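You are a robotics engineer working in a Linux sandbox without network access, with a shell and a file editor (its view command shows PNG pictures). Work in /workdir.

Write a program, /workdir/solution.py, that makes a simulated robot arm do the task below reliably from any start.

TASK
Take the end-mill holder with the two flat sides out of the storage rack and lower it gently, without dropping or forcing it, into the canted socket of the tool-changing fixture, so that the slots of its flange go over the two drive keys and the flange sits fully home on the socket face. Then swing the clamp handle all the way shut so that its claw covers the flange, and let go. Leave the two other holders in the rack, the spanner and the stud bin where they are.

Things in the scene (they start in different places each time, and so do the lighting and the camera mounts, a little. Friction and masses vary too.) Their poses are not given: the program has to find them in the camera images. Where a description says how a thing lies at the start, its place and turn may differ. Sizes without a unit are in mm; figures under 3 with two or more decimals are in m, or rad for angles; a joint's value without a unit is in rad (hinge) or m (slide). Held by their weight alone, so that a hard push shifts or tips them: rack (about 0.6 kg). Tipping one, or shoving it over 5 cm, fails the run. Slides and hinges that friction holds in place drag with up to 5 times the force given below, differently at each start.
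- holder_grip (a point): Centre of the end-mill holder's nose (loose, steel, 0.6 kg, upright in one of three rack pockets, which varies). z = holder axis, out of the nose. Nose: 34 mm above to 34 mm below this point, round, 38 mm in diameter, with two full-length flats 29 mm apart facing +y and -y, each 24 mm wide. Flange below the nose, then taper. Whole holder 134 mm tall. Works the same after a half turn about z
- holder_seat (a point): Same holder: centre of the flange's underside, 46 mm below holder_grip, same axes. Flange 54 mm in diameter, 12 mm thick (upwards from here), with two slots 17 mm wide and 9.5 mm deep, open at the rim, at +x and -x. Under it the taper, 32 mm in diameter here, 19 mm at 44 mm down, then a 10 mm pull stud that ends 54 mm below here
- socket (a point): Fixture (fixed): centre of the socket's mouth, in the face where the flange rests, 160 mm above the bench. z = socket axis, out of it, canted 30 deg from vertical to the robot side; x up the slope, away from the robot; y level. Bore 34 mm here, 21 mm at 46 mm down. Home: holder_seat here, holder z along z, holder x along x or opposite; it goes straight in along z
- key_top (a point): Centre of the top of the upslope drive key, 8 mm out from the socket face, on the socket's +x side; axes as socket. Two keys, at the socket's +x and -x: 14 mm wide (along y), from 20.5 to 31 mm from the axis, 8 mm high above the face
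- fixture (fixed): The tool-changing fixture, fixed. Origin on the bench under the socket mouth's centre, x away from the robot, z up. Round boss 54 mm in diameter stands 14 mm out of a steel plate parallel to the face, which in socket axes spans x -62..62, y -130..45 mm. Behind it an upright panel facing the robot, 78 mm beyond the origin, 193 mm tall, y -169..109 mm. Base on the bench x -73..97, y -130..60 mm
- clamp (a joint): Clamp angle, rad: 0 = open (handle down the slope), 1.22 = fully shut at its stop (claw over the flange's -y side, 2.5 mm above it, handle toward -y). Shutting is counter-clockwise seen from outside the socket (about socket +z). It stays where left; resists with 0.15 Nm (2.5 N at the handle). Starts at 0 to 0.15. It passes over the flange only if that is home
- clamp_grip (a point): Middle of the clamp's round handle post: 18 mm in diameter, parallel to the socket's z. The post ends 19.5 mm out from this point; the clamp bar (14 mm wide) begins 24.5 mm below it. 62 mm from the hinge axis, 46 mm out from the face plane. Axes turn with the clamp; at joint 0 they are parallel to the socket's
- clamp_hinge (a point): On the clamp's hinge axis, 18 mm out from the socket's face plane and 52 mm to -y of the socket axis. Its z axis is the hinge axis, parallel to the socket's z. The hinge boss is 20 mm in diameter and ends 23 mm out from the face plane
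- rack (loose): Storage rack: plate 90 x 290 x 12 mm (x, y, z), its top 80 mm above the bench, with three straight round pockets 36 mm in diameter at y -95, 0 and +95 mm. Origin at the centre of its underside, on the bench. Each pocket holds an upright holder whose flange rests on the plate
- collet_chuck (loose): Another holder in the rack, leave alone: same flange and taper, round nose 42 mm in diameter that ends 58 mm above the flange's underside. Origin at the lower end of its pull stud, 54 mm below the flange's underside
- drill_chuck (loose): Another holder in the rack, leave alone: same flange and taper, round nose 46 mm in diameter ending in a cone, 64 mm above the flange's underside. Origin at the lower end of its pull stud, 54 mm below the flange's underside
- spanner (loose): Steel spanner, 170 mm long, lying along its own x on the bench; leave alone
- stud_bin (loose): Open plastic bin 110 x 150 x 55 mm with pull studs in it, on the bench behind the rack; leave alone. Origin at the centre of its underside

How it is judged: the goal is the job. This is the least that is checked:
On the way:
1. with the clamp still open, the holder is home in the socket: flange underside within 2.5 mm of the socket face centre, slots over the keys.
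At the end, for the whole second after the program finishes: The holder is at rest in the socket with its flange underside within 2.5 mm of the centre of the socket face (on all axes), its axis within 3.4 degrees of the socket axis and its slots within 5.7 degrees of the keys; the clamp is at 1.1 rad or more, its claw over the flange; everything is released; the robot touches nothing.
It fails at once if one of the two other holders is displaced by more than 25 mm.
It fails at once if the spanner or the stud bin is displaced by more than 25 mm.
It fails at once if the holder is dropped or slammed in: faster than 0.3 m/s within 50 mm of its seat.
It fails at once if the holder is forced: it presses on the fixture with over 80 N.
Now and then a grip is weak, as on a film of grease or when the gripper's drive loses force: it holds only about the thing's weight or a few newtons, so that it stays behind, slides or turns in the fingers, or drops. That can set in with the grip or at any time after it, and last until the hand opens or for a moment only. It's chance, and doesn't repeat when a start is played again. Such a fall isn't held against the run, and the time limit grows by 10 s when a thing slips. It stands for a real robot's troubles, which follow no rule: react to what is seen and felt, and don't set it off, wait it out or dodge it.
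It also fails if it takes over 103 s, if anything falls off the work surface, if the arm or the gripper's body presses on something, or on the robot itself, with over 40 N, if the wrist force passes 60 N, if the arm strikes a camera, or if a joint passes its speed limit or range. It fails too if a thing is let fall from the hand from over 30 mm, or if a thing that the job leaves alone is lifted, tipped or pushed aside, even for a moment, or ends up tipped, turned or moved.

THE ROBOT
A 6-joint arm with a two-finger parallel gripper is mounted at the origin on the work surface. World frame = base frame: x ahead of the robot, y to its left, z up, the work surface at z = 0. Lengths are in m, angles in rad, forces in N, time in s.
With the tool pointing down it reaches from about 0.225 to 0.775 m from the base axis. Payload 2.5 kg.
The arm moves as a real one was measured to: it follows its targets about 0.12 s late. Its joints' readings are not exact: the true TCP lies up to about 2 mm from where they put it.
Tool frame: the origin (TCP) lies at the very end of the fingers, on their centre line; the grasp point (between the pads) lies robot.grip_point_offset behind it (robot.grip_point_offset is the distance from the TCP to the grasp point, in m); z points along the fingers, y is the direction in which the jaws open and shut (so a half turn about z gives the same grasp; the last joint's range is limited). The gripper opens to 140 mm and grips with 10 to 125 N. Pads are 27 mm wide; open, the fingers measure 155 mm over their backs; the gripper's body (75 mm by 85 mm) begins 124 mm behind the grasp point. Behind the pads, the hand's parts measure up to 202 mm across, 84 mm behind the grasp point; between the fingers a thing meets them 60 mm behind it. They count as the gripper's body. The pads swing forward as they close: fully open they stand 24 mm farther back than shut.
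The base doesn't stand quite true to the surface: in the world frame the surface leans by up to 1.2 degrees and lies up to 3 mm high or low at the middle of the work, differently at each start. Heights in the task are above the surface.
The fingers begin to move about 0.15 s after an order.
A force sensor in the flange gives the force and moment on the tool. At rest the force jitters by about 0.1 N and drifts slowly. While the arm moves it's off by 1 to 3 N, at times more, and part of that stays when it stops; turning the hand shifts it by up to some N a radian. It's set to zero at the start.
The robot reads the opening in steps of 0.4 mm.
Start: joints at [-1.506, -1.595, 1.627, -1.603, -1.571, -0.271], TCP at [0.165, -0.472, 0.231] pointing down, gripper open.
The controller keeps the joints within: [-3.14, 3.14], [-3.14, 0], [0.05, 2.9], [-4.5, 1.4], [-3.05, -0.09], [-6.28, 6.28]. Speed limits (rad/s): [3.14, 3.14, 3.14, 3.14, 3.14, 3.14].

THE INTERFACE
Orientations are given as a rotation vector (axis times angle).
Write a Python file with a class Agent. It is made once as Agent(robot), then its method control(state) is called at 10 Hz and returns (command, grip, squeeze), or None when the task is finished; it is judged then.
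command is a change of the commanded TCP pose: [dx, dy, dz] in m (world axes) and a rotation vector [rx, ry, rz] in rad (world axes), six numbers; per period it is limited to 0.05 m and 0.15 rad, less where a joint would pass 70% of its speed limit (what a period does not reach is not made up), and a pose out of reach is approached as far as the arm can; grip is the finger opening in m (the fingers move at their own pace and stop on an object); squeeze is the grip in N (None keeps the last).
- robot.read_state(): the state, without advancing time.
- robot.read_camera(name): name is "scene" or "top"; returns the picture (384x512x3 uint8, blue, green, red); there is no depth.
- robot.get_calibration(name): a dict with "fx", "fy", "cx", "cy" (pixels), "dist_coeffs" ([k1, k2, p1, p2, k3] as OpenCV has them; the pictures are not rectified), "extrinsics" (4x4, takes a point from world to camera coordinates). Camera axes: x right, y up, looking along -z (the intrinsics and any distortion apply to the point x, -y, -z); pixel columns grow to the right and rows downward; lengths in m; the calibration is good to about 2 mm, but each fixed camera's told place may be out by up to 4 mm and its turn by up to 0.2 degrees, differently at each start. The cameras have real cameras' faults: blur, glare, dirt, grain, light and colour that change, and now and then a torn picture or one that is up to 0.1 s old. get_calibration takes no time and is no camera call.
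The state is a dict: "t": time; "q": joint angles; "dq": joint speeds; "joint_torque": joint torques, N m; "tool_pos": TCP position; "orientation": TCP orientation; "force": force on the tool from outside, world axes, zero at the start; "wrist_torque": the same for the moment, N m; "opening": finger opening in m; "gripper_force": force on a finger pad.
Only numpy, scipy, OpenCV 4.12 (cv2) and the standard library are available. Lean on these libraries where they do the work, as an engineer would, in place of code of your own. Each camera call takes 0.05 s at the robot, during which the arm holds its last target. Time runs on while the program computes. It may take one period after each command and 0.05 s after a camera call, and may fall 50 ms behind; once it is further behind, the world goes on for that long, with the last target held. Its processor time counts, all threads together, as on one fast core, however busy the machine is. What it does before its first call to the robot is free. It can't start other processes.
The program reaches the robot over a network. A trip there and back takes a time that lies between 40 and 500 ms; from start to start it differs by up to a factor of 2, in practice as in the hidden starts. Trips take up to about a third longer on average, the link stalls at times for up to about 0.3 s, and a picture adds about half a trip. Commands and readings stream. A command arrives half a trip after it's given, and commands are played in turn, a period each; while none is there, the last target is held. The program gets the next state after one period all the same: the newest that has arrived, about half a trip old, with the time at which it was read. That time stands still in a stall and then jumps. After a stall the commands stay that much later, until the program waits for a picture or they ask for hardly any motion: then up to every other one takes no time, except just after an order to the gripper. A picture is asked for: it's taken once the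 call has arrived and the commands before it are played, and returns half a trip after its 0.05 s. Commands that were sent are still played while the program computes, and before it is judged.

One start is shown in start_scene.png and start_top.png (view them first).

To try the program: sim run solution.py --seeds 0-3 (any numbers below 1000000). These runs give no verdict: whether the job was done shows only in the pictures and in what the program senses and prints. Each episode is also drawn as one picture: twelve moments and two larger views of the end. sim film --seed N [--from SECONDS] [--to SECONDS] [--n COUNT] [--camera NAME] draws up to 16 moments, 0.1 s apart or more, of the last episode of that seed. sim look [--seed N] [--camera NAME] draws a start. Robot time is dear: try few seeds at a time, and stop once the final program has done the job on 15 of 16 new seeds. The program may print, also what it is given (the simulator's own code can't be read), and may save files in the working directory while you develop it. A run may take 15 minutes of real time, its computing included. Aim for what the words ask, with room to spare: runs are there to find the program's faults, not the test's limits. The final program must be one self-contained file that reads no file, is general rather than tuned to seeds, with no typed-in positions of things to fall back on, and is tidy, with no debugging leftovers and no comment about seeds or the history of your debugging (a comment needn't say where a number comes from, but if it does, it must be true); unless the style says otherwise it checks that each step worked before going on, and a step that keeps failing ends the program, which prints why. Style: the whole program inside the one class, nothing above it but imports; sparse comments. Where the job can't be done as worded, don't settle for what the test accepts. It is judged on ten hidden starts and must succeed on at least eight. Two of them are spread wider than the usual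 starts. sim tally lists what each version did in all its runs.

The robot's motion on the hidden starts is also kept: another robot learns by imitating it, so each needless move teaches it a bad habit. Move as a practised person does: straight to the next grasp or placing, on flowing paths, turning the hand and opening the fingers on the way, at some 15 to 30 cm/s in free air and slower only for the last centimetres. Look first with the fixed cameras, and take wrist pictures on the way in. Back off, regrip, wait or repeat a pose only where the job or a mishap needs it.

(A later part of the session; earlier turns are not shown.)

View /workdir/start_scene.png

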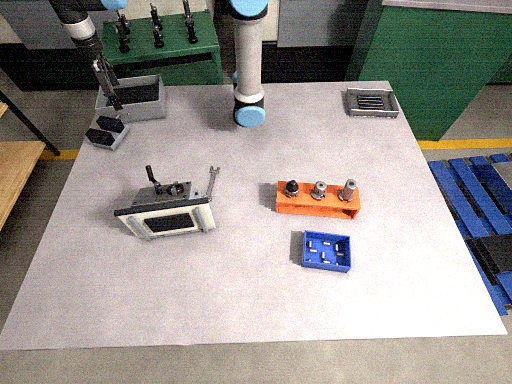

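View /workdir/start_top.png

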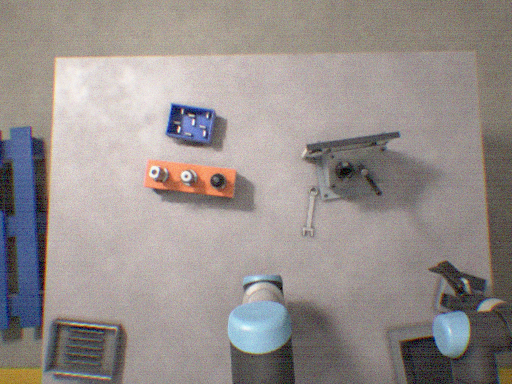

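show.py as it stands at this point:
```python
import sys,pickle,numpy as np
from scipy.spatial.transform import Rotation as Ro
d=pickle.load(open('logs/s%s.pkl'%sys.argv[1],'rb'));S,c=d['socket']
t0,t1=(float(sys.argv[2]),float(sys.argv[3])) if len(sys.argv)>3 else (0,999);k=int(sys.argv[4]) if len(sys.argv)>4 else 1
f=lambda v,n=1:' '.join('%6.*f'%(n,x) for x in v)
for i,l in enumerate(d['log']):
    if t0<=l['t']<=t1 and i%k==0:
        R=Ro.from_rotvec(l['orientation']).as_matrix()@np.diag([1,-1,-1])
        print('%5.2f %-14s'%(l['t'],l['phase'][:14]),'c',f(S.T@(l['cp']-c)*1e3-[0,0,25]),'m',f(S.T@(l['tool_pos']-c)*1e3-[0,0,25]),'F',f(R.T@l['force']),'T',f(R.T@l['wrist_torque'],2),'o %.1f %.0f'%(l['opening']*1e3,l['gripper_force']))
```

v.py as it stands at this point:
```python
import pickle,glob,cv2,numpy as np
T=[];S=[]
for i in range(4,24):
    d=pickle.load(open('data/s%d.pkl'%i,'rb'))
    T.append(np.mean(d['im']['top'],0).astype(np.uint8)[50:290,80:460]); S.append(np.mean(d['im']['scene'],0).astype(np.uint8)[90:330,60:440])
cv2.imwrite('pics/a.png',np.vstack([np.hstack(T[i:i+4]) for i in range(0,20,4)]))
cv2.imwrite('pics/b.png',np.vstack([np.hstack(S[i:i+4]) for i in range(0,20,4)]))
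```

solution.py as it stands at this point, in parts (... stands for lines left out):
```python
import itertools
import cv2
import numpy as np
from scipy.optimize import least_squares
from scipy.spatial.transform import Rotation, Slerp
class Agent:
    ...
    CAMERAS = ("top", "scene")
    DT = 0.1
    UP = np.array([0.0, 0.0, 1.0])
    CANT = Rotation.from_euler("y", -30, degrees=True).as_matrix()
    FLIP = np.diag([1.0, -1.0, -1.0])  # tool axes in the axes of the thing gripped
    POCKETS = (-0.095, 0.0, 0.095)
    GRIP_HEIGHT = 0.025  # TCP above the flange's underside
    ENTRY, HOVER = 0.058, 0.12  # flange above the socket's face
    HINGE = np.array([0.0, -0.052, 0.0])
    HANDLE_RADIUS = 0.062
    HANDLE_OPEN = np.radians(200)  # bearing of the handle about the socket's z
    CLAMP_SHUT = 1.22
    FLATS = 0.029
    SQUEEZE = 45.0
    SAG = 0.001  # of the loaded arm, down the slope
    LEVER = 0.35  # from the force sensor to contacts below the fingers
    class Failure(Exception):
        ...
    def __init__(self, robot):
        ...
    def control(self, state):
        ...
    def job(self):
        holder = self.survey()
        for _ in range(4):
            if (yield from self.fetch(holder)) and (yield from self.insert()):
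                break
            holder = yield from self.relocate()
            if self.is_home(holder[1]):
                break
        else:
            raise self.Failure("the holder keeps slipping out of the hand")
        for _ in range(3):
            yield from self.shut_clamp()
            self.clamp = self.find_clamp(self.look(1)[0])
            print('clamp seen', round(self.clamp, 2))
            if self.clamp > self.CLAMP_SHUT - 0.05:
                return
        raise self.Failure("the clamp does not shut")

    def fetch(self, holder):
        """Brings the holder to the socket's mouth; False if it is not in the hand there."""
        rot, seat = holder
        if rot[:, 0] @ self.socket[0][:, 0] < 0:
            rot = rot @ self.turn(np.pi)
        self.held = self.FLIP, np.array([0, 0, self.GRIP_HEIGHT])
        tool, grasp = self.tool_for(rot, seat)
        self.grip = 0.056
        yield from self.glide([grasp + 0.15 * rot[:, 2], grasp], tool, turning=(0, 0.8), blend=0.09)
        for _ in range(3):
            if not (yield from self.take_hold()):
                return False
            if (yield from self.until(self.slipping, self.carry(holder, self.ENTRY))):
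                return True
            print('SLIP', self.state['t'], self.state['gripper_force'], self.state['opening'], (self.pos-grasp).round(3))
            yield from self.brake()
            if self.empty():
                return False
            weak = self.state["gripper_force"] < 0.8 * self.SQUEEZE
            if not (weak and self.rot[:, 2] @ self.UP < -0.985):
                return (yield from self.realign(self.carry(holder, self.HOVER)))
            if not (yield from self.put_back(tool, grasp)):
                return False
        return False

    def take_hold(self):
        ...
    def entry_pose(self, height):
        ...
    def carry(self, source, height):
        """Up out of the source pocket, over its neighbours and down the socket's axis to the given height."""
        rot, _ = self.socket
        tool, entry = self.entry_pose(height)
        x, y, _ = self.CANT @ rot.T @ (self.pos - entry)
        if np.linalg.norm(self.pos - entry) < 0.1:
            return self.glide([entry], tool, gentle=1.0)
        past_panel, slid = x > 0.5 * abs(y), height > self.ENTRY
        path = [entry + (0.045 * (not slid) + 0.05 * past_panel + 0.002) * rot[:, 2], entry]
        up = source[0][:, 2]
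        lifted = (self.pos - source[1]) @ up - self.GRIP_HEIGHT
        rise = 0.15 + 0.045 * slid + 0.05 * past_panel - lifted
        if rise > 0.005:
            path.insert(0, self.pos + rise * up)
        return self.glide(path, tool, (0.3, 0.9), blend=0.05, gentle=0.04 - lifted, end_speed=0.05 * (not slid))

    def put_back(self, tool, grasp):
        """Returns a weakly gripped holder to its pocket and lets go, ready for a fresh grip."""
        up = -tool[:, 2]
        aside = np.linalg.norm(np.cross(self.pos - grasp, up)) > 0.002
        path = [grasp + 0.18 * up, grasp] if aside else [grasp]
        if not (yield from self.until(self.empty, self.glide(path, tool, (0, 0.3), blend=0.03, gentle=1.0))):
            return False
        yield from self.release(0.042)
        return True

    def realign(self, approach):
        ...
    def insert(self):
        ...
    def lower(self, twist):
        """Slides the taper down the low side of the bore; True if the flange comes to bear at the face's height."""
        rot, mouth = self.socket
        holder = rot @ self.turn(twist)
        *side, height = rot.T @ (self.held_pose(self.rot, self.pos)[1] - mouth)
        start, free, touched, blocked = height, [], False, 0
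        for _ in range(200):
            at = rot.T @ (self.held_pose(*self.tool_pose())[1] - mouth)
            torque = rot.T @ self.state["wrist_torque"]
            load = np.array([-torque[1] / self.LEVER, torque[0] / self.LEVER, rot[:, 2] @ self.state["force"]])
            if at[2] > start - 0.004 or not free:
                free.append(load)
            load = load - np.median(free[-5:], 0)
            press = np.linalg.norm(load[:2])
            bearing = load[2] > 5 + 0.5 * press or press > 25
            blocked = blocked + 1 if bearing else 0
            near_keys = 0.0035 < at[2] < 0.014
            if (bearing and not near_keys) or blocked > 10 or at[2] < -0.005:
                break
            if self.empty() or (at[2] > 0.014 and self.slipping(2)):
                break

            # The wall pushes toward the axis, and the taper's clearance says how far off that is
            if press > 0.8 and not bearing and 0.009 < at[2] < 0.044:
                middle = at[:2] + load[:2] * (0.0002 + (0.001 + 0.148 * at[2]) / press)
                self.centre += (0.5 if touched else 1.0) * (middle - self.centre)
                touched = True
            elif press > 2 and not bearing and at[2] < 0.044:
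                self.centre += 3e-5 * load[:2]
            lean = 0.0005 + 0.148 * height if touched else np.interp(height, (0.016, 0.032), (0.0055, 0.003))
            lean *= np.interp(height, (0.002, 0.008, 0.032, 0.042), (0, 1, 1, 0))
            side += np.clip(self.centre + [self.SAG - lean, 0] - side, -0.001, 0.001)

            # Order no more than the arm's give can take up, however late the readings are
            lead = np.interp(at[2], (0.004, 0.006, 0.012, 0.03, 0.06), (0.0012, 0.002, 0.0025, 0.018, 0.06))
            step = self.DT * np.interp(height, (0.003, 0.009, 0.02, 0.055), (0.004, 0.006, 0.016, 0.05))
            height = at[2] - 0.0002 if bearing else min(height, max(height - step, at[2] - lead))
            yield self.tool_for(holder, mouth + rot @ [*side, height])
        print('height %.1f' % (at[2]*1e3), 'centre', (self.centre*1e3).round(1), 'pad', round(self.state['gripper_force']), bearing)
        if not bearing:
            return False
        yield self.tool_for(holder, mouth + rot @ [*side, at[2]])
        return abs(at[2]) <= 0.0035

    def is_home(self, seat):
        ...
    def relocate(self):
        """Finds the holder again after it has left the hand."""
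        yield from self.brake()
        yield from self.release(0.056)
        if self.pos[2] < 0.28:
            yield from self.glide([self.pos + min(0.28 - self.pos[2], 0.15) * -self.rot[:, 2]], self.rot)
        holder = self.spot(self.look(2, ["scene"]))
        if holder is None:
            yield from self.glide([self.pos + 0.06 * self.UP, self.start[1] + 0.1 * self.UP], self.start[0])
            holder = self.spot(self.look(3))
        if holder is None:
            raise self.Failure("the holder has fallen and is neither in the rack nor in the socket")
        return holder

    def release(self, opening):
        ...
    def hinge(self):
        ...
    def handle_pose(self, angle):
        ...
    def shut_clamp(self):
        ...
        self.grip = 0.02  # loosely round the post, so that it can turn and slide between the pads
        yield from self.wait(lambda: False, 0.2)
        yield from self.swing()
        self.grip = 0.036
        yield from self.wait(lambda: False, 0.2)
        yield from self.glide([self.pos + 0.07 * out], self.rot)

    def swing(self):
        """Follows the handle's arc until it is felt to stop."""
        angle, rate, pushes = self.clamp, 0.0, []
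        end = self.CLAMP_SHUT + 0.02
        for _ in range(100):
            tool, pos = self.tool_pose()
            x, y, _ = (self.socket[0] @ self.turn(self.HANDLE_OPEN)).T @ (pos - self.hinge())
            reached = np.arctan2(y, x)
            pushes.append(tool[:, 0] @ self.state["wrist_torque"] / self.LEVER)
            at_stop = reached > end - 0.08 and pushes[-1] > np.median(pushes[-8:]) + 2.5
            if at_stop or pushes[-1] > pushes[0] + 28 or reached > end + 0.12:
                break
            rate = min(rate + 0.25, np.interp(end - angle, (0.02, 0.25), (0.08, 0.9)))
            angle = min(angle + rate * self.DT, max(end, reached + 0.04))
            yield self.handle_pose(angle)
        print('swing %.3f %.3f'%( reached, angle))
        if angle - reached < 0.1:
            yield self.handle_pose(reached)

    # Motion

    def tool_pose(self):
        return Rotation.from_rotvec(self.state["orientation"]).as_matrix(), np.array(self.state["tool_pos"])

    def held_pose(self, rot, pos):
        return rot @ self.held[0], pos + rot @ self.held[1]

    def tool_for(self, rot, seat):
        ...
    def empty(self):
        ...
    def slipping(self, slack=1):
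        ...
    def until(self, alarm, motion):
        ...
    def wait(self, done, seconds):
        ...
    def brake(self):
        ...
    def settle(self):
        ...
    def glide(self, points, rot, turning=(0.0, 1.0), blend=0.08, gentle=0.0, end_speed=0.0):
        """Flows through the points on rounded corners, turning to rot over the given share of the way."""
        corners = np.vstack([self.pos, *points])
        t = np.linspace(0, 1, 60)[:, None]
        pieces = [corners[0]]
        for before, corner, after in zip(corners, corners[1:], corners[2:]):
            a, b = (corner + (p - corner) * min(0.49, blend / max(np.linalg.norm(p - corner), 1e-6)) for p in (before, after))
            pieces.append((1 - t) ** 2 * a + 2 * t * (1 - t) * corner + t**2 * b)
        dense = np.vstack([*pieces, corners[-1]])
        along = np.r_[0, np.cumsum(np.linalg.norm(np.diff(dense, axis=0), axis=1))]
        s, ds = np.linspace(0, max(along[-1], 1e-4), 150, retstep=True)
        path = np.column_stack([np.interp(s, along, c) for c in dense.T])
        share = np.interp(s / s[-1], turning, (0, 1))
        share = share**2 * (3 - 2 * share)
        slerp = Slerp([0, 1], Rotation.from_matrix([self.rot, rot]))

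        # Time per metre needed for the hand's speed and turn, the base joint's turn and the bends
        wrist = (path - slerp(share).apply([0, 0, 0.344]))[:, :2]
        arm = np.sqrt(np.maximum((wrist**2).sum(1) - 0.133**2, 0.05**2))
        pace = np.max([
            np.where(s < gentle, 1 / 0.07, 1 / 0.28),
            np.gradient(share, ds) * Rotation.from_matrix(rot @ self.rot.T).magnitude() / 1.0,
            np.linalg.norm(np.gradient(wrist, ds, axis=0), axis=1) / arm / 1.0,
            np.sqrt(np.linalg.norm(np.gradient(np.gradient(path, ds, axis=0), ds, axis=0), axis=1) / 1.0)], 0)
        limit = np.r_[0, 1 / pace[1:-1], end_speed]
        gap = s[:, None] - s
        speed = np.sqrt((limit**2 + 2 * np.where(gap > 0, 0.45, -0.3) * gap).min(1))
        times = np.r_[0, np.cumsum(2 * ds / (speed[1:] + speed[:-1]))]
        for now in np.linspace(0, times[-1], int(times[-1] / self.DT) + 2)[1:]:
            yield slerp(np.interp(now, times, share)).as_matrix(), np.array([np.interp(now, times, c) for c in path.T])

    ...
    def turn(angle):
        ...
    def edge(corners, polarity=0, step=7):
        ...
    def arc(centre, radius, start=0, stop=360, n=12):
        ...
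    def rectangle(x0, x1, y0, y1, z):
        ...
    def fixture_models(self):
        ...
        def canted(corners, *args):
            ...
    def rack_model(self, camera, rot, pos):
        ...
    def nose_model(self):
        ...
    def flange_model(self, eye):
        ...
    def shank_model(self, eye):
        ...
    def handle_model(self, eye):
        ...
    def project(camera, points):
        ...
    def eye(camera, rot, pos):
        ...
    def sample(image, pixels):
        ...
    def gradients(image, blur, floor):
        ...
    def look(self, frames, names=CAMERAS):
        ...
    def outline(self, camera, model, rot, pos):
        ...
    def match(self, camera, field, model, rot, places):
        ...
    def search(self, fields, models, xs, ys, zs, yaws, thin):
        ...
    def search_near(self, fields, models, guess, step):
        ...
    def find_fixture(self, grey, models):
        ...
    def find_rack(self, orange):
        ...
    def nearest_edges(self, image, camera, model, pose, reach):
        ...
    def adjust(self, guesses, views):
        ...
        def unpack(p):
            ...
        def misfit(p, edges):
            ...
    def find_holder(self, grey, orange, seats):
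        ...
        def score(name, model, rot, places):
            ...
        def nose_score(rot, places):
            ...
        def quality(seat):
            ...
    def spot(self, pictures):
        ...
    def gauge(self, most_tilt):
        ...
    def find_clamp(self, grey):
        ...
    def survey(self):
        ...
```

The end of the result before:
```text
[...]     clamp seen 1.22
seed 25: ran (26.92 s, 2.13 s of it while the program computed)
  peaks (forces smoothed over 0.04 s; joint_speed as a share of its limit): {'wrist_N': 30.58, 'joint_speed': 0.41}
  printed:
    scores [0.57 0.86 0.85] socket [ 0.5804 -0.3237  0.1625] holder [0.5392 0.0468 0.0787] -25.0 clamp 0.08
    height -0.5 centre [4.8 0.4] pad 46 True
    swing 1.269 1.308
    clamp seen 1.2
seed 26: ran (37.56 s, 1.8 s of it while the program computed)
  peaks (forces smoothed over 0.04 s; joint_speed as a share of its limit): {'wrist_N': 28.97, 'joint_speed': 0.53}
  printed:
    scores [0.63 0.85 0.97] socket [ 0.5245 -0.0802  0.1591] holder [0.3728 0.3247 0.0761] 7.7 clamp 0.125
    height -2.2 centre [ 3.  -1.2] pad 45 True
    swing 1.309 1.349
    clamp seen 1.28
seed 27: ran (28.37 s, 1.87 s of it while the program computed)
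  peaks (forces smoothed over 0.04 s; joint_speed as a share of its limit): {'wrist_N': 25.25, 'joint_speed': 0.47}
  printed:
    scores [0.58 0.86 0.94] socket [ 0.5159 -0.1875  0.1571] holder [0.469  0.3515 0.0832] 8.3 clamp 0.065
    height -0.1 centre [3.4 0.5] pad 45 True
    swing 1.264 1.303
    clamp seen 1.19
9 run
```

```bash
cd /workdir; cat > ph.py <<'E'
import pickle,sys,numpy as np,itertools,cv2
rows=[]
for s in sys.argv[1:]:
    d=pickle.load(open('logs/s%s.pkl'%s,'rb'));L=d['log']
    print(s,[(k,len(list(g))/10) for k,g in itertools.groupby([l['phase'] for l in L])])
    t=np.array([l['t'] for l in L]);P=np.array([l['tool_pos'] for l in L]);k=np.r_[True,np.diff(t)>0.03];t=t[k];P=P[k]
    v=np.linalg.norm(np.diff(P,axis=0),axis=1)/np.diff(t);im=np.full((200,1600,3),255,np.uint8)
    F=np.linalg.norm([l['force'] for l in L],axis=1)[k]
    for x in range(0,40,5): cv2.line(im,(x*40,0),(x*40,200),(220,220,220))
    cv2.polylines(im,[np.int32(np.c_[t[1:]*40,195-v*600])],False,(255,0,0));cv2.polylines(im,[np.int32(np.c_[t*40,195-F*3])],False,(0,0,255));cv2.putText(im,s,(5,20),0,.6,0);rows.append(im)
cv2.imwrite('pics/a.png',np.vstack(rows))
E
python3 ph.py 19 21 22 24 26; ls -t pics | head -3
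```

View /workdir/pics/a.png

```text
19 [('fetch/glide', 4.1), ('fetch/take_h', 0.8), ('fetch/until', 3.2), ('insert/lower', 4.8), ('insert/releas', 0.7), ('shut_c/glide', 1.7), ('shut_c/wait', 0.2), ('shut_c/swing', 3.1), ('shut_c/wait', 0.2), ('shut_c/glide', 0.9), ('', 0.1)]
21 [('fetch/glide', 3.9), ('fetch/take_h', 0.6), ('fetch/until', 3.1), ('insert/lower', 4.5), ('insert/releas', 0.6), ('shut_c/glide', 1.7), ('shut_c/wait', 0.2), ('shut_c/swing', 3.9), ('shut_c/wait', 0.2), ('shut_c/glide', 0.9), ('', 0.1)]
22 [('fetch/glide', 3.9), ('fetch/take_h', 0.9), ('fetch/until', 3.1), ('insert/lower', 5.2), ('insert/releas', 0.7), ('shut_c/glide', 1.7), ('shut_c/wait', 0.2), ('shut_c/swing', 4.2), ('shut_c/wait', 0.2), ('shut_c/glide', 0.9), ('', 0.1)]
24 [('fetch/glide', 3.6), ('fetch/take_h', 0.8), ('fetch/until', 2.6), ('insert/lower', 7.0), ('insert/releas', 0.7), ('shut_c/glide', 1.7), ('shut_c/wait', 0.2), ('shut_c/swing', 10.1), ('shut_c/wait', 0.2), ('shut_c/glide', 0.9), ('', 0.1)]
26 [('fetch/glide', 4.3), ('fetch/take_h', 0.9), ('fetch/until', 3.2), ('insert/lower', 7.5), ('insert/releas', 0.8), ('shut_c/glide', 1.7), ('shut_c/wait', 0.2), ('shut_c/swing', 10.1), ('shut_c/wait', 0.2), ('shut_c/glide', 0.9), ('', 0.1)]
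a.png
film_67_27.png
film_67_26.png
```

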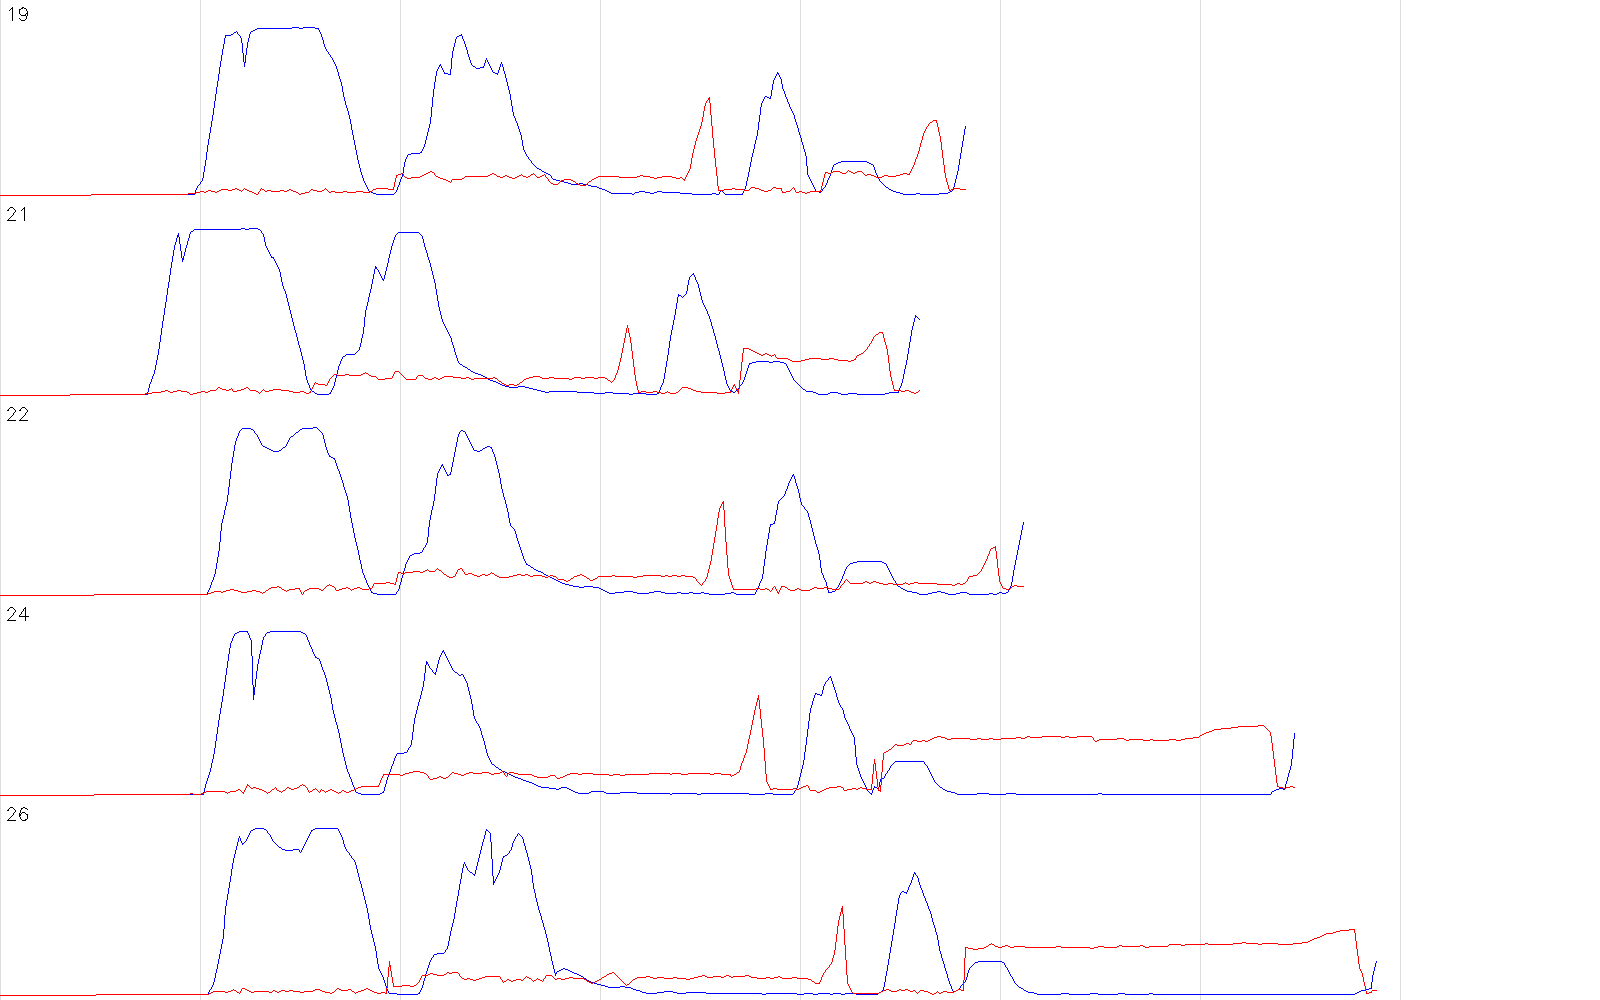

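```bash
cd /workdir; python3 - <<'E'
import re
s=open('motion.py').read()
a=s.index('    def swing');b=s.index('    # Motion')
s=s[:a]+'''    def swing(self):
        """Follows the handle's arc until it is felt to stop."""
        angle, rate, pushes = self.clamp, 0.0, []
        end = self.CLAMP_SHUT + 0.03  # the hand runs ahead of the post by its play
        for _ in range(80):
            tool, pos = self.tool_pose()
            x, y, _ = (self.socket[0] @ self.turn(self.HANDLE_OPEN)).T @ (pos - self.hinge())
            reached = np.arctan2(y, x)
            push = tool[:, 0] @ self.state["wrist_torque"] / self.LEVER
            if reached < end - 0.07 or not pushes:
                pushes.append(push)
            drag = np.median(pushes[-3:])
            if (reached > end - 0.07 and push > drag + 3) or push > pushes[0] + 28 or reached > end + 0.12:
                break
            give = 0.002 * np.clip(drag - pushes[0], 0, 15)
            rate = min(rate + 0.25, np.interp(end + give - angle, (0.02, 0.25), (0.08, 0.9)))
            angle = min(angle + rate * self.DT, max(end, reached + 0.035) + give)
            yield self.handle_pose(angle)
        self.reached = reached
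        if angle - reached < 0.12:
            yield self.handle_pose(reached)

'''+s[b:]
s=s.replace("        self.reached = reached\n","")
s=s.replace("(0.004, 0.006, 0.012, 0.03, 0.06), (0.0012, 0.002, 0.0025, 0.018, 0.06)","(0.004, 0.006, 0.011, 0.03, 0.06), (0.0012, 0.0019, 0.002, 0.018, 0.06)")
s=s.replace("near_keys = 0.0035 <","near_keys = 0.0042 <").replace("abs(at[2]) <= 0.0035","at[2] <= 0.0042")
s=s.replace("self.CLAMP_SHUT - 0.05","self.CLAMP_SHUT - 0.07").replace("self.grip = 0.056","self.grip = 0.05").replace("release(0.056)","release(0.05)")
s=s.replace("blend=0.03, gentle=1.0))):","blend=0.03, gentle=not aside))):")
s=s.replace('''        path = [grasp + 0.18 * up, grasp] if aside else [grasp]
        if not (yield from self.until(self.empty, self.glide(path, tool, (0, 0.3), blend=0.03, gentle=not aside))):
''','''        if aside:
            motion = self.glide([grasp + 0.18 * up, grasp], tool, (0, 0.3), blend=0.03)
        else:
            motion = self.glide([grasp], tool, gentle=np.inf)
        if not (yield from self.until(self.empty, motion)):
''').replace('''        aside = np.linalg.norm(np.cross(self.pos - grasp, up)) > 0.002
        if aside:''','''        if np.linalg.norm(np.cross(self.pos - grasp, up)) > 0.002:''').replace("gentle=1.0","gentle=np.inf")
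s=s.replace('''        """Flows through the points on rounded corners, turning to rot over the given share of the way."""''','''        """Flows through the points on rounded corners, slowly for the first `gentle` metres.

        The hand turns to `rot` between the two shares of the way given by `turning`.
        """''')
s=re.sub(r"^ *print\(.*\n","",s,flags=re.M)
open('motion.py','w').write(s)
s=open('vision.py').read()
s=re.sub(r"^ *print\(.*\n","",s,flags=re.M);s=re.sub(r"^ *info = .*\n","",s,flags=re.M)
open('vision.py','w').write(s)
E
cat head.py motion.py vision.py > solution.py; cat solution.py; awk 'length>120' solution.py | wc -l
```

```text
import itertools

import cv2
import numpy as np
from scipy.optimize import least_squares
from scipy.spatial.transform import Rotation, Slerp


class Agent:
    """Moves the end-mill holder from the rack into the canted socket and shuts the clamp.

    A pose is a pair (rotation matrix, position in m). Edge models are in mm.
    """

    CAMERAS = ("top", "scene")
    DT = 0.1
    UP = np.array([0.0, 0.0, 1.0])
    CANT = Rotation.from_euler("y", -30, degrees=True).as_matrix()
    FLIP = np.diag([1.0, -1.0, -1.0])  # tool axes in the axes of the thing gripped
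    POCKETS = (-0.095, 0.0, 0.095)
    GRIP_HEIGHT = 0.025  # TCP above the flange's underside
    ENTRY, HOVER = 0.058, 0.12  # flange above the socket's face
    HINGE = np.array([0.0, -0.052, 0.0])
    HANDLE_RADIUS = 0.062
    HANDLE_OPEN = np.radians(200)  # bearing of the handle about the socket's z
    CLAMP_SHUT = 1.22
    FLATS = 0.029
    SQUEEZE = 45.0
    SAG = 0.001  # of the loaded arm, down the slope
    LEVER = 0.35  # from the force sensor to contacts below the fingers

    class Failure(Exception):
        pass

    def __init__(self, robot):
        self.robot = robot
        self.calibration = {name: robot.get_calibration(name) for name in self.CAMERAS}
        self.state = robot.read_state()
        self.rot, self.pos = self.tool_pose()
        self.start = self.rot, self.pos
        self.velocity = np.zeros(3)
        self.grip = self.state["opening"]
        self.centre = np.array([0.001, 0.0])  # the bore's axis as felt, in socket axes
        self.steps = self.job()

    def control(self, state):
        self.state = state
        try:
            rot, pos = next(self.steps)
        except StopIteration:
            return None
        except self.Failure as reason:
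            print(f"Stopped: {reason}")
            return None
        command = np.r_[pos - self.pos, Rotation.from_matrix(rot @ self.rot.T).as_rotvec()]
        self.rot, self.pos, self.velocity = rot, pos, command[:3] / self.DT
        return command, self.grip, self.SQUEEZE

    # The job. Each step is a generator of tool poses, one per period.

    def job(self):
        holder = self.survey()
        for _ in range(4):
            if (yield from self.fetch(holder)) and (yield from self.insert()):
                break
            holder = yield from self.relocate()
            if self.is_home(holder[1]):
                break
        else:
            raise self.Failure("the holder keeps slipping out of the hand")
        for _ in range(3):
            yield from self.shut_clamp()
            self.clamp = self.find_clamp(self.look(1)[0])
            if self.clamp > self.CLAMP_SHUT - 0.07:
                return
        raise self.Failure("the clamp does not shut")

    def fetch(self, holder):
        """Brings the holder to the socket's mouth; False if it is not in the hand there."""
        rot, seat = holder
        if rot[:, 0] @ self.socket[0][:, 0] < 0:
            rot = rot @ self.turn(np.pi)
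        self.held = self.FLIP, np.array([0, 0, self.GRIP_HEIGHT])
        tool, grasp = self.tool_for(rot, seat)
        self.grip = 0.05
        yield from self.glide([grasp + 0.15 * rot[:, 2], grasp], tool, turning=(0, 0.8), blend=0.09)
        for _ in range(3):
            if not (yield from self.take_hold()):
                return False
            if (yield from self.until(self.slipping, self.carry(holder, self.ENTRY))):
                return True
            yield from self.brake()
            if self.empty():
                return False
            weak = self.state["gripper_force"] < 0.8 * self.SQUEEZE
            if not (weak and self.rot[:, 2] @ self.UP < -0.985):
                return (yield from self.realign(self.carry(holder, self.HOVER)))
            if not (yield from self.put_back(tool, grasp)):
                return False
        return False

    def take_hold(self):
        self.grip = 0.0
        yield from self.wait(lambda: self.state["gripper_force"] > 0.5 or self.state["opening"] < 0.02, 3)
        yield from self.wait(lambda: not self.empty() and abs(self.state["gripper_force"] - self.SQUEEZE) < 2.5, 0.5)
        self.feel = self.state["opening"], self.SQUEEZE
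        return not self.empty()

    def entry_pose(self, height):
        rot, mouth = self.socket
        return self.tool_for(rot, mouth + rot @ [self.centre[0] + self.SAG, self.centre[1], height])

    def carry(self, source, height):
        """Up out of the source pocket, over its neighbours and down the socket's axis to the given height."""
        rot, _ = self.socket
        tool, entry = self.entry_pose(height)
        x, y, _ = self.CANT @ rot.T @ (self.pos - entry)
        if np.linalg.norm(self.pos - entry) < 0.1:
            return self.glide([entry], tool, gentle=np.inf)
        past_panel, slid = x > 0.5 * abs(y), height > self.ENTRY
        path = [entry + (0.045 * (not slid) + 0.05 * past_panel + 0.002) * rot[:, 2], entry]
        up = source[0][:, 2]
        lifted = (self.pos - source[1]) @ up - self.GRIP_HEIGHT
        rise = 0.15 + 0.045 * slid + 0.05 * past_panel - lifted
        if rise > 0.005:
            path.insert(0, self.pos + rise * up)
        return self.glide(path, tool, (0.3, 0.9), blend=0.05, gentle=0.04 - lifted, end_speed=0.05 * (not slid))

    def put_back(self, tool, grasp):
        """Returns a weakly gripped holder to its pocket and lets go, ready for a fresh grip."""
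        up = -tool[:, 2]
        if np.linalg.norm(np.cross(self.pos - grasp, up)) > 0.002:
            motion = self.glide([grasp + 0.18 * up, grasp], tool, (0, 0.3), blend=0.03)
        else:
            motion = self.glide([grasp], tool, gentle=np.inf)
        if not (yield from self.until(self.empty, motion)):
            return False
        yield from self.release(0.042)
        return True

    def realign(self, approach):
        """Hovers over the socket, looks at how the holder now sits in the fingers and lines it up again."""
        if not (yield from self.until(self.empty, approach)):
            return False
        yield from self.settle()
        self.gauge(0.6)
        tool, entry = self.entry_pose(self.ENTRY)
        path = [self.entry_pose(self.ENTRY + 0.03)[1], entry]
        return (yield from self.until(self.empty, self.glide(path, tool, (0, 0.5), gentle=np.inf, end_speed=0.05)))

    def insert(self):
        """Seats the holder and lets go of it; False if it leaves the hand before that."""
        out = self.socket[0][:, 2]
        twists = [0.0, 0.0, 0.05, -0.05]  # tried in turn while the flange lands on the keys
        for _ in range(5):
            if (yield from self.lower(twists[0])):
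                break
            yield from self.settle()
            if self.empty():
                return False
            seat = self.gauge(0.1)
            if self.is_home(seat):
                break
            height = (seat - self.socket[1]) @ out
            if height > 0.014:
                if not (yield from self.realign(self.glide([self.pos + (self.HOVER - height) * out], self.rot))):
                    return False
            else:
                twists.append(twists.pop(0))
                yield from self.glide([self.pos + (0.03 - height) * out], self.rot, gentle=np.inf)
                yield from self.settle()
        else:
            raise self.Failure("the holder does not go home in the socket")
        yield from self.release(0.046)
        return True

    def lower(self, twist):
        """Slides the taper down the low side of the bore; True if the flange comes to bear at the face's height."""
        rot, mouth = self.socket
        holder = rot @ self.turn(twist)
        *side, height = rot.T @ (self.held_pose(self.rot, self.pos)[1] - mouth)
        start, free, touched, blocked = height, [], False, 0
        for _ in range(200):
            at = rot.T @ (self.held_pose(*self.tool_pose())[1] - mouth)
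            torque = rot.T @ self.state["wrist_torque"]
            load = np.array([-torque[1] / self.LEVER, torque[0] / self.LEVER, rot[:, 2] @ self.state["force"]])
            if at[2] > start - 0.004 or not free:
                free.append(load)
            load = load - np.median(free[-5:], 0)
            press = np.linalg.norm(load[:2])
            bearing = load[2] > 5 + 0.5 * press or press > 25
            blocked = blocked + 1 if bearing else 0
            near_keys = 0.0042 < at[2] < 0.014
            if (bearing and not near_keys) or blocked > 10 or at[2] < -0.005:
                break
            if self.empty() or (at[2] > 0.014 and self.slipping(2)):
                break

            # The wall pushes toward the axis, and the taper's clearance says how far off that is
            if press > 0.8 and not bearing and 0.009 < at[2] < 0.044:
                middle = at[:2] + load[:2] * (0.0002 + (0.001 + 0.148 * at[2]) / press)
                self.centre += (0.5 if touched else 1.0) * (middle - self.centre)
                touched = True
            elif press > 2 and not bearing and at[2] < 0.044:
                self.centre += 3e-5 * load[:2]
            lean = 0.0005 + 0.148 * height if touched else np.interp(height, (0.016, 0.032), (0.0055, 0.003))
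            lean *= np.interp(height, (0.002, 0.008, 0.032, 0.042), (0, 1, 1, 0))
            side += np.clip(self.centre + [self.SAG - lean, 0] - side, -0.001, 0.001)

            # Order no more than the arm's give can take up, however late the readings are
            lead = np.interp(at[2], (0.004, 0.006, 0.011, 0.03, 0.06), (0.0012, 0.0019, 0.002, 0.018, 0.06))
            step = self.DT * np.interp(height, (0.003, 0.009, 0.02, 0.055), (0.004, 0.006, 0.016, 0.05))
            height = at[2] - 0.0002 if bearing else min(height, max(height - step, at[2] - lead))
            yield self.tool_for(holder, mouth + rot @ [*side, height])
        if not bearing:
            return False
        yield self.tool_for(holder, mouth + rot @ [*side, at[2]])
        return at[2] <= 0.0042

    def is_home(self, seat):
        offset = self.socket[0].T @ (seat - self.socket[1])
        return np.linalg.norm(offset[:2]) < 0.008 and abs(offset[2]) < 0.004

    def relocate(self):
        """Finds the holder again after it has left the hand."""
        yield from self.brake()
        yield from self.release(0.05)
        if self.pos[2] < 0.28:
            yield from self.glide([self.pos + min(0.28 - self.pos[2], 0.15) * -self.rot[:, 2]], self.rot)
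        holder = self.spot(self.look(2, ["scene"]))
        if holder is None:
            yield from self.glide([self.pos + 0.06 * self.UP, self.start[1] + 0.1 * self.UP], self.start[0])
            holder = self.spot(self.look(3))
        if holder is None:
            raise self.Failure("the holder has fallen and is neither in the rack nor in the socket")
        return holder

    def release(self, opening):
        self.grip = opening
        if not (yield from self.wait(lambda: self.state["opening"] > opening - 0.01, 3)):
            raise self.Failure("the fingers do not open")

    def hinge(self):
        return self.socket[1] + self.socket[0] @ (self.HINGE + [0.001, self.centre[1], 0])

    def handle_pose(self, angle):
        handle = self.socket[0] @ self.turn(self.HANDLE_OPEN + angle)
        return handle @ self.turn(np.pi) @ self.FLIP, self.hinge() + handle @ [self.HANDLE_RADIUS, 0, 0.034]

    def shut_clamp(self):
        out = self.socket[0][:, 2]
        tool, post = self.handle_pose(self.clamp)
        rise = max(0.07 - (self.pos - post) @ out, 0.002)
        yield from self.glide([self.pos + rise * out, post + 0.07 * out, post], tool, turning=(0.15, 0.85))
        self.grip = 0.02  # loosely round the post, so that it can turn and slide between the pads
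        yield from self.wait(lambda: False, 0.2)
        yield from self.swing()
        self.grip = 0.036
        yield from self.wait(lambda: False, 0.2)
        yield from self.glide([self.pos + 0.07 * out], self.rot)

    def swing(self):
        """Follows the handle's arc until it is felt to stop."""
        angle, rate, pushes = self.clamp, 0.0, []
        end = self.CLAMP_SHUT + 0.03  # the hand runs ahead of the post by its play
        for _ in range(80):
            tool, pos = self.tool_pose()
            x, y, _ = (self.socket[0] @ self.turn(self.HANDLE_OPEN)).T @ (pos - self.hinge())
            reached = np.arctan2(y, x)
            push = tool[:, 0] @ self.state["wrist_torque"] / self.LEVER
            if reached < end - 0.07 or not pushes:
                pushes.append(push)
            drag = np.median(pushes[-3:])
            if (reached > end - 0.07 and push > drag + 3) or push > pushes[0] + 28 or reached > end + 0.12:
                break
            give = 0.002 * np.clip(drag - pushes[0], 0, 15)
            rate = min(rate + 0.25, np.interp(end + give - angle, (0.02, 0.25), (0.08, 0.9)))
            angle = min(angle + rate * self.DT, max(end, reached + 0.035) + give)
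            yield self.handle_pose(angle)
        if angle - reached < 0.12:
            yield self.handle_pose(reached)

    # Motion

    def tool_pose(self):
        return Rotation.from_rotvec(self.state["orientation"]).as_matrix(), np.array(self.state["tool_pos"])

    def held_pose(self, rot, pos):
        return rot @ self.held[0], pos + rot @ self.held[1]

    def tool_for(self, rot, seat):
        tool = rot @ self.held[0].T
        return tool, seat - tool @ self.held[1]

    def empty(self):
        return not (-0.004 < self.state["opening"] - self.FLATS < 0.001 and self.state["gripper_force"] > 0.5)

    def slipping(self, slack=1):
        """A slide shows as a change of pad force, and as a narrower opening toward the fingertips."""
        opening, force = self.feel
        return abs(self.state["gripper_force"] - force) > 3 * slack or self.state["opening"] < opening - 0.0003 * slack

    def until(self, alarm, motion):
        for pose in motion:
            if alarm():
                return False
            yield pose
        return True

    def wait(self, done, seconds):
        return not (yield from self.until(done, [(self.rot, self.pos)] * round(seconds / self.DT)))

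    def brake(self):
        while np.linalg.norm(self.velocity) > 0.02:
            yield self.rot, self.pos + 0.4 * self.velocity * self.DT
        yield from self.settle()

    def settle(self):
        yield from self.wait(lambda: np.linalg.norm(self.state["tool_pos"] - self.pos) < 0.003, 1.5)

    def glide(self, points, rot, turning=(0.0, 1.0), blend=0.08, gentle=0.0, end_speed=0.0):
        """Flows through the points on rounded corners, slowly for the first `gentle` metres.

        The hand turns to `rot` between the two shares of the way given by `turning`.
        """
        corners = np.vstack([self.pos, *points])
        t = np.linspace(0, 1, 60)[:, None]
        pieces = [corners[0]]
        for before, corner, after in zip(corners, corners[1:], corners[2:]):
            a, b = (corner + (p - corner) * min(0.49, blend / max(np.linalg.norm(p - corner), 1e-6)) for p in (before, after))
< truncated lines 331-398 >
...    scene = [
            edge(rectangle(77, 97.5, -169, 109, 193)),
            canted(arc((0, 0, -14), 26, -70, -20, 6), -1),
            canted(arc((0, 0, -14), 26, 20, 100, 6), -1),
            edge([(97, -95, 155), (97, 38, 155)], 1),  # dark box on the panel's back
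            edge([(97, 38, 150), (97, 38, 60)], 1),
            edge([(97, 35, 51), (97, -101, 51)], 1),
            edge([(97, -101.5, 55), (97, -101.5, 130)], 1),
        ]
        return {"top": np.vstack([plate, *bolts, *top]), "scene": np.vstack([plate, *bolts, *scene])}

    def rack_model(self, camera, rot, pos):
        corners = np.array(list(itertools.product((-45, 45), (-145, 145), (0, 80))), float)
        pixels = np.float32(self.project(camera, corners @ rot.T * 1e-3 + pos))
        hull = cv2.convexHull(pixels, returnPoints=False, clockwise=True).ravel()
        return self.edge(corners[[*hull, hull[0]]], 1)

    def nose_model(self):
        ends = [self.arc((0, 0, 80), 19, a - 49.7, a + 49.7, 8) for a in (0, 180)]
        outline = self.edge(np.vstack([*ends, ends[0][:1]]), 0, 4)
        return np.vstack([outline, self.edge(self.arc((0, 0, 80), 7.5), -1, 4)])

    def flange_model(self, eye):
        half = np.vstack([(17.5, 8.5, 12), self.arc((0, 0, 12), 27, 18.3, 161.7, 14), (-17.5, 8.5, 12)])
        rim = np.vstack([self.edge(half, 0, 3), self.edge(half * [-1, -1, 1], 0, 3)])
        sight = eye - rim[:, :3]
        ray = rim[:, None, :2] + np.linspace(7, 68, 9)[:, None] * (sight[:, :2] / sight[:, 2:])[:, None]
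        behind_nose = (np.linalg.norm(ray, axis=2) < 20) & (abs(ray[..., 1]) < 15.5)
        return rim[~behind_nose.any(1)]

    def shank_model(self, eye):
        """Outline of the flange, the taper and the stud."""
        facing = np.degrees(np.arctan2(eye[1], eye[0]))
        hidden = min(22 * max(eye[2], 0) / np.hypot(*eye[:2]), 38)
        rings = [self.arc((0, 0, z), r, facing - 90, facing + 90, n)
                 for r, z, n in ((27, 12, 12), (27, 0, 12), (16 - 0.148 * hidden, -hidden, 1), (9.5, -44, 4), (5, -46, 1), (5, -54, 3))]
        sides = [[upper[k], lower[k]] for upper, lower in zip(rings[::2], rings[1::2]) for k in (0, -1)]
        return np.vstack([self.edge(corners, 0, 3) for corners in (*sides, rings[0], rings[1], rings[3], rings[5])])

    def handle_model(self, eye):
        facing = np.degrees(np.arctan2(eye[1], eye[0] - 62))
        end = self.arc((62, 0, 65.5), 9, facing + 90, facing + 270, 6)
        post = np.vstack([end[0] - [0, 0, 41], end, end[-1] - [0, 0, 41]])
        bar = [(14, -7, 19), (52, -7, 19)], [(52, 7, 19), (14, 7, 19)]
        return np.vstack([self.edge(corners, -1, 3) for corners in (post, *bar)])

    # Vision

    @staticmethod
    def project(camera, points):
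        local = points @ camera["extrinsics"][:3, :3].T + camera["extrinsics"][:3, 3]
        x, y = -local[..., 0] / local[..., 2], local[..., 1] / local[..., 2]
        k1, k2, p1, p2, k3 = camera["dist_coeffs"]
        r2 = x * x + y * y
        radial = 1 + r2 * (k1 + r2 * (k2 + r2 * k3))
        u = x * radial + 2 * p1 * x * y + p2 * (r2 + 2 * x * x)
        v = y * radial + 2 * p2 * x * y + p1 * (r2 + 2 * y * y)
        return np.stack([camera["fx"] * u + camera["cx"], camera["fy"] * v + camera["cy"]], -1)

    @staticmethod
    def eye(camera, rot, pos):
        return rot.T @ (np.linalg.inv(camera["extrinsics"])[:3, 3] - pos) * 1e3

    @staticmethod
    def sample(image, pixels):
        return cv2.remap(image, np.float32(pixels), None, cv2.INTER_CUBIC)

    @staticmethod
    def gradients(image, blur, floor):
        """Gradient field in which every clear edge has about unit length."""
        image = cv2.GaussianBlur(image, (0, 0), blur)
        field = np.dstack([cv2.Scharr(image, cv2.CV_32F, 1, 0), cv2.Scharr(image, cv2.CV_32F, 0, 1)]) / 32
        size = np.linalg.norm(field, axis=2, keepdims=True)
        return field / np.hypot(size, 2.5 * np.median(size) + floor)

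    def look(self, frames, names=CAMERAS):
        """Brightness and orangeness of the mean picture of each camera."""
        grey, orange = {}, {}
        for name in names:
            image = np.mean([self.robot.read_camera(name) for _ in range(frames)], 0, dtype=np.float32)
            balanced = image / np.median(image[100:280, 100:410], (0, 1))
            grey[name] = image.mean(2)
            orange[name] = balanced[..., 2] - balanced[..., 0]
        return grey, orange

    def outline(self, camera, model, rot, pos):
        points = pos[..., None, :] + model[:, :3] @ rot.T * 1e-3
        pixels = self.project(camera, points)
        along = self.project(camera, points + model[:, 3:6] @ rot.T * 1e-3) - pixels
        return pixels, along[..., ::-1] * [1, -1] / np.linalg.norm(along, axis=-1, keepdims=True)

    def match(self, camera, field, model, rot, places):
        """Agreement, from -1 to 1, of each model point with the picture at each of the places."""
        pixels, normal = self.outline(camera, model, rot, np.atleast_2d(places))
        seen = self.sample(field, pixels)
        across = seen[..., 0] * normal[..., 0] + seen[..., 1] * normal[..., 1]
        along = seen[..., 0] * normal[..., 1] - seen[..., 1] * normal[..., 0]
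        return across * np.where(model[:, 6] == 0, across, abs(across) * model[:, 6]) - along**2

    def search(self, fields, models, xs, ys, zs, yaws, thin):
        places = np.stack(np.meshgrid(xs, ys, zs), -1).reshape(-1, 3)
        scores = np.array([
            sum(self.match(self.calibration[n], fields[n], models[n][::thin], self.turn(yaw), places).mean(1)
                for n in self.CAMERAS) for yaw in yaws])
        i, j = np.unravel_index(scores.argmax(), scores.shape)
        return np.r_[places[j], yaws[i]], scores.max() / len(self.CAMERAS)

    def search_near(self, fields, models, guess, step):
        near = np.arange(-3, 4) * step
        return self.search(fields, models, *(value + near for value in guess[:3]), guess[3] + 5 * near, 2)

    def find_fixture(self, grey, models):
        wide, sharp = ({n: self.gradients(np.log(grey[n] + 20), blur, 0.02 / blur) for n in grey} for blur in (1.5, 0.9))
        guess, _ = self.search(wide, models, np.arange(0.3, 0.84, 0.009), np.arange(-0.5, 0.3, 0.009), [0],
                               np.radians(np.arange(-36, 37, 4)), 5)
        return self.search_near(sharp, models, guess, 0.003)

    def find_rack(self, orange):
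        cell, corner = 0.003, np.array([0.15, -0.55])
        x, y = np.meshgrid(corner[0] + cell * np.arange(235), corner[1] + cell * np.arange(380))
        plan = self.sample(orange["top"], self.project(self.calibration["top"], np.dstack([x, y, 0 * x + 0.08])))
        plan = cv2.GaussianBlur(plan, (0, 0), 1)
        mask = np.uint8(plan > 0.35 * np.percentile(plan, 99))
        blobs, _ = cv2.findContours(mask, cv2.RETR_EXTERNAL, cv2.CHAIN_APPROX_SIMPLE)
        centre, (width, height), angle = cv2.minAreaRect(max(blobs, key=cv2.contourArea))
        yaw = np.radians((angle + 90 * (width < height)) % 180 - 90)
        pos = np.r_[corner + cell * np.array(centre), 0]
        models = {n: self.rack_model(self.calibration[n], self.turn(yaw), pos) for n in orange}
        fields = {n: self.gradients(orange[n], 1.2, 0.02) for n in orange}
        guess, _ = self.search_near(fields, models, np.r_[pos, yaw], 0.008)
        return *self.search_near(fields, models, guess, 0.003), models

    def nearest_edges(self, image, camera, model, pose, reach):
        pixels, normal = self.outline(camera, model, *pose)
        offsets = np.arange(-4, 4.01, 0.1)
        profile = self.sample(image, pixels[:, None] + offsets[:, None] * normal[:, None])
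        rise, offsets = profile[:, 10:] - profile[:, :-10], offsets[5:-5]
        rise = np.where(model[:, 6:] == 0, abs(rise), rise * model[:, 6:])
        peak = (rise[:, 1:-1] >= rise[:, 2:]) & (rise[:, 1:-1] >= rise[:, :-2])
        rise = np.maximum(rise, 0) * np.pad(peak, ((0, 0), (1, 1))) * np.exp(-0.5 * (offsets / reach) ** 2)
        strength = rise.max(1)
        weight = strength / (strength + 0.5 * np.median(strength) + 1e-9)
        return pixels + offsets[rise.argmax(1), None] * normal, normal, weight

    def adjust(self, guesses, views):
        """Fits the things' poses, the bench's height and lean and the cameras' errors together."""
        middle = np.mean(guesses, 0)[:3] * [1, 1, 0]
        spread = np.r_[0.003, 0.01, 0.01, ([0.0015] * 3 + [0.002] * 3) * 2]

        def unpack(p):
            lean = Rotation.from_rotvec([p[7], p[8], 0]).as_matrix()
            poses = [(lean @ self.turn(yaw), middle + lean @ ([x, y, p[6]] - middle)) for x, y, yaw in p[:6].reshape(2, 3)]
            cameras = {}
            for name, error in zip(self.CAMERAS, p[9:].reshape(2, 6)):
                shift = np.eye(4)
                shift[:3] = np.c_[Rotation.from_rotvec(error[:3]).as_matrix(), error[3:]]
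                cameras[name] = dict(self.calibration[name], extrinsics=shift @ self.calibration[name]["extrinsics"])
            return poses, cameras

        def misfit(p, edges):
            poses, cameras = unpack(p)
            return np.concatenate([
                ((self.project(cameras[n], model[:, :3] @ poses[k][0].T * 1e-3 + poses[k][1]) - pixels) * normal).sum(1)
                for (k, n, model, _), (pixels, normal, _) in zip(views, edges)])

        p = np.r_[np.array(guesses)[:, [0, 1, 3]].ravel(), np.mean(guesses, 0)[2], np.zeros(14)]
        for reach in (2.5, 1.5, 1.0, 0.8):
            poses, cameras = unpack(p)
            edges = [self.nearest_edges(image, cameras[n], model, poses[k], reach) for k, n, model, image in views]
            for _ in range(2):
                weight = np.concatenate([e[2] for e in edges]) / np.hypot(1, misfit(p, edges) / (0.4 * reach)) / 0.6
                p = least_squares(lambda q: np.r_[misfit(q, edges) * weight, q[6:] / spread], p, method="lm", max_nfev=50).x
        return unpack(p)

    def find_holder(self, grey, orange, seats):
        """Pose of the holder near the best of the given seat poses, and how well its nose matches."""
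        fields = {n: (self.gradients(np.log(grey[n] + 20), 0.6, 0.06), self.gradients(orange[n], 0.6, 0.15)) for n in grey}
        nose = self.nose_model()
        near = np.linspace(-0.002, 0.002, 5)
        shifts = np.stack(np.meshgrid(near, near, [0]), -1).reshape(-1, 3)

        def score(name, model, rot, places):
            camera, (light, colour) = self.cameras[name], fields[name]
            return (self.match(camera, light, model, rot, places).sum(1)
                    + self.match(camera, colour, model[model[:, 6] == 0], rot, places).sum(1))

        def nose_score(rot, places):
            return sum(score(n, nose, rot, places) for n in fields) / (len(fields) * len(nose))

        def quality(seat):
            return max(nose_score(seat[0] @ self.turn(a), seat[1] + shifts @ seat[0].T).max() for a in np.radians(np.arange(0, 180, 15)))

        qualities = [quality(seat) for seat in seats]
        rot, pos = seats[np.argmax(qualities)]
        places = pos + shifts @ rot.T
        yaws = np.radians(np.arange(-90, 90, 3))
        scores = np.array([
            sum(score(n, np.vstack([nose, self.flange_model(self.eye(self.cameras[n], r, pos))]), r, places) for n in fields)
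            for r in (rot @ self.turn(a) for a in yaws)])
        belief = np.exp((scores - scores.max()) / 3)
        yaw = np.angle(belief.sum(1) @ np.exp(2j * yaws)) / 2
        return (rot @ self.turn(yaw), belief.sum(0) @ places / belief.sum()), max(qualities)

    def spot(self, pictures):
        rot, mouth = self.socket
        holder, quality = self.find_holder(*pictures, self.pockets)
        if quality > 0.45:
            return holder
        holder, quality = self.find_holder(*pictures, [(rot, mouth + rot[:, 2] * height) for height in (0, 0.008)])
        return (rot, holder[1]) if quality > 0.28 else None

    def gauge(self, most_tilt):
        """Measures how far the holder has slid and swung between the pads; returns where its seat is seen."""
        grey, _ = self.look(2, ["scene"])
        self.state = self.robot.read_state()
        self.feel = self.state["opening"], self.state["gripper_force"]
        camera, field = self.cameras["scene"], self.gradients(np.log(grey["scene"] + 20), 0.7, 0.05)
        tool, pos = self.tool_pose()
        hand = tool @ self.FLIP
        slides, errors = np.arange(-0.012, 0.05, 0.001), np.arange(-0.005, 0.0051, 0.001)
        best = -np.inf
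        for tilt in np.arange(-0.06, most_tilt, 0.02):
            rot = Rotation.from_euler("y", tilt).as_matrix()
            seats = [0, 0, 0.025] - np.outer(0.025 + self.GRIP_HEIGHT + slides, rot[:, 2])
            places = pos + (seats[:, None] + np.outer(errors, [0, 1, 0])).reshape(-1, 3) @ hand.T
            model = np.vstack([self.nose_model(), self.shank_model(self.eye(camera, hand @ rot, pos))])
            scores = self.match(camera, field, model, hand @ rot, places).mean(1)
            if scores.max() > best:
                best, seen = scores.max(), places[scores.argmax()]
                self.held = self.FLIP @ rot, self.FLIP @ seats[scores.argmax() // len(errors)]
        return seen

    def find_clamp(self, grey):
        socket = self.socket
        fields = {n: self.gradients(np.log(grey[n] + 20), 0.6, 0.06) for n in grey}
        hinge = socket[1] + socket[0] @ self.HINGE
        angles = np.arange(-0.1, 1.35, 0.015)
        scores = [
            sum(self.match(camera, fields[n], self.handle_model(self.eye(camera, rot, hinge)), rot, hinge).mean()
                for n, camera in self.cameras.items())
            for rot in (socket[0] @ self.turn(self.HANDLE_OPEN + a) for a in angles)]
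        return angles[np.argmax(scores)]

    def survey(self):
        models = self.fixture_models()
        for frames in (2, 4, 6):
            grey, orange = self.look(frames)
            fixture, fixture_score = self.find_fixture(grey, models)
            rack, rack_score, rack_models = self.find_rack(orange)
            if fixture_score < 0.3 or rack_score < 0.45:
                continue
            views = [(k, n, model[n], cv2.GaussianBlur(image[n], (0, 0), 0.6))
                     for k, (model, image) in enumerate(((models, grey), (rack_models, orange))) for n in self.CAMERAS]
            (fixture, rack), self.cameras = self.adjust([fixture, rack], views)
            self.socket = fixture[0] @ self.CANT, fixture[1] + fixture[0] @ [0.001, 0, 0.1605]
            self.pockets = [(rack[0], rack[1] + rack[0] @ [0, y, 0.08]) for y in self.POCKETS]
            self.clamp = self.find_clamp(grey)
            holder, quality = self.find_holder(grey, orange, self.pockets)
            if quality > 0.45:
                return holder
        raise self.Failure("the fixture, the rack or the holder cannot be made out in the pictures")
8
```

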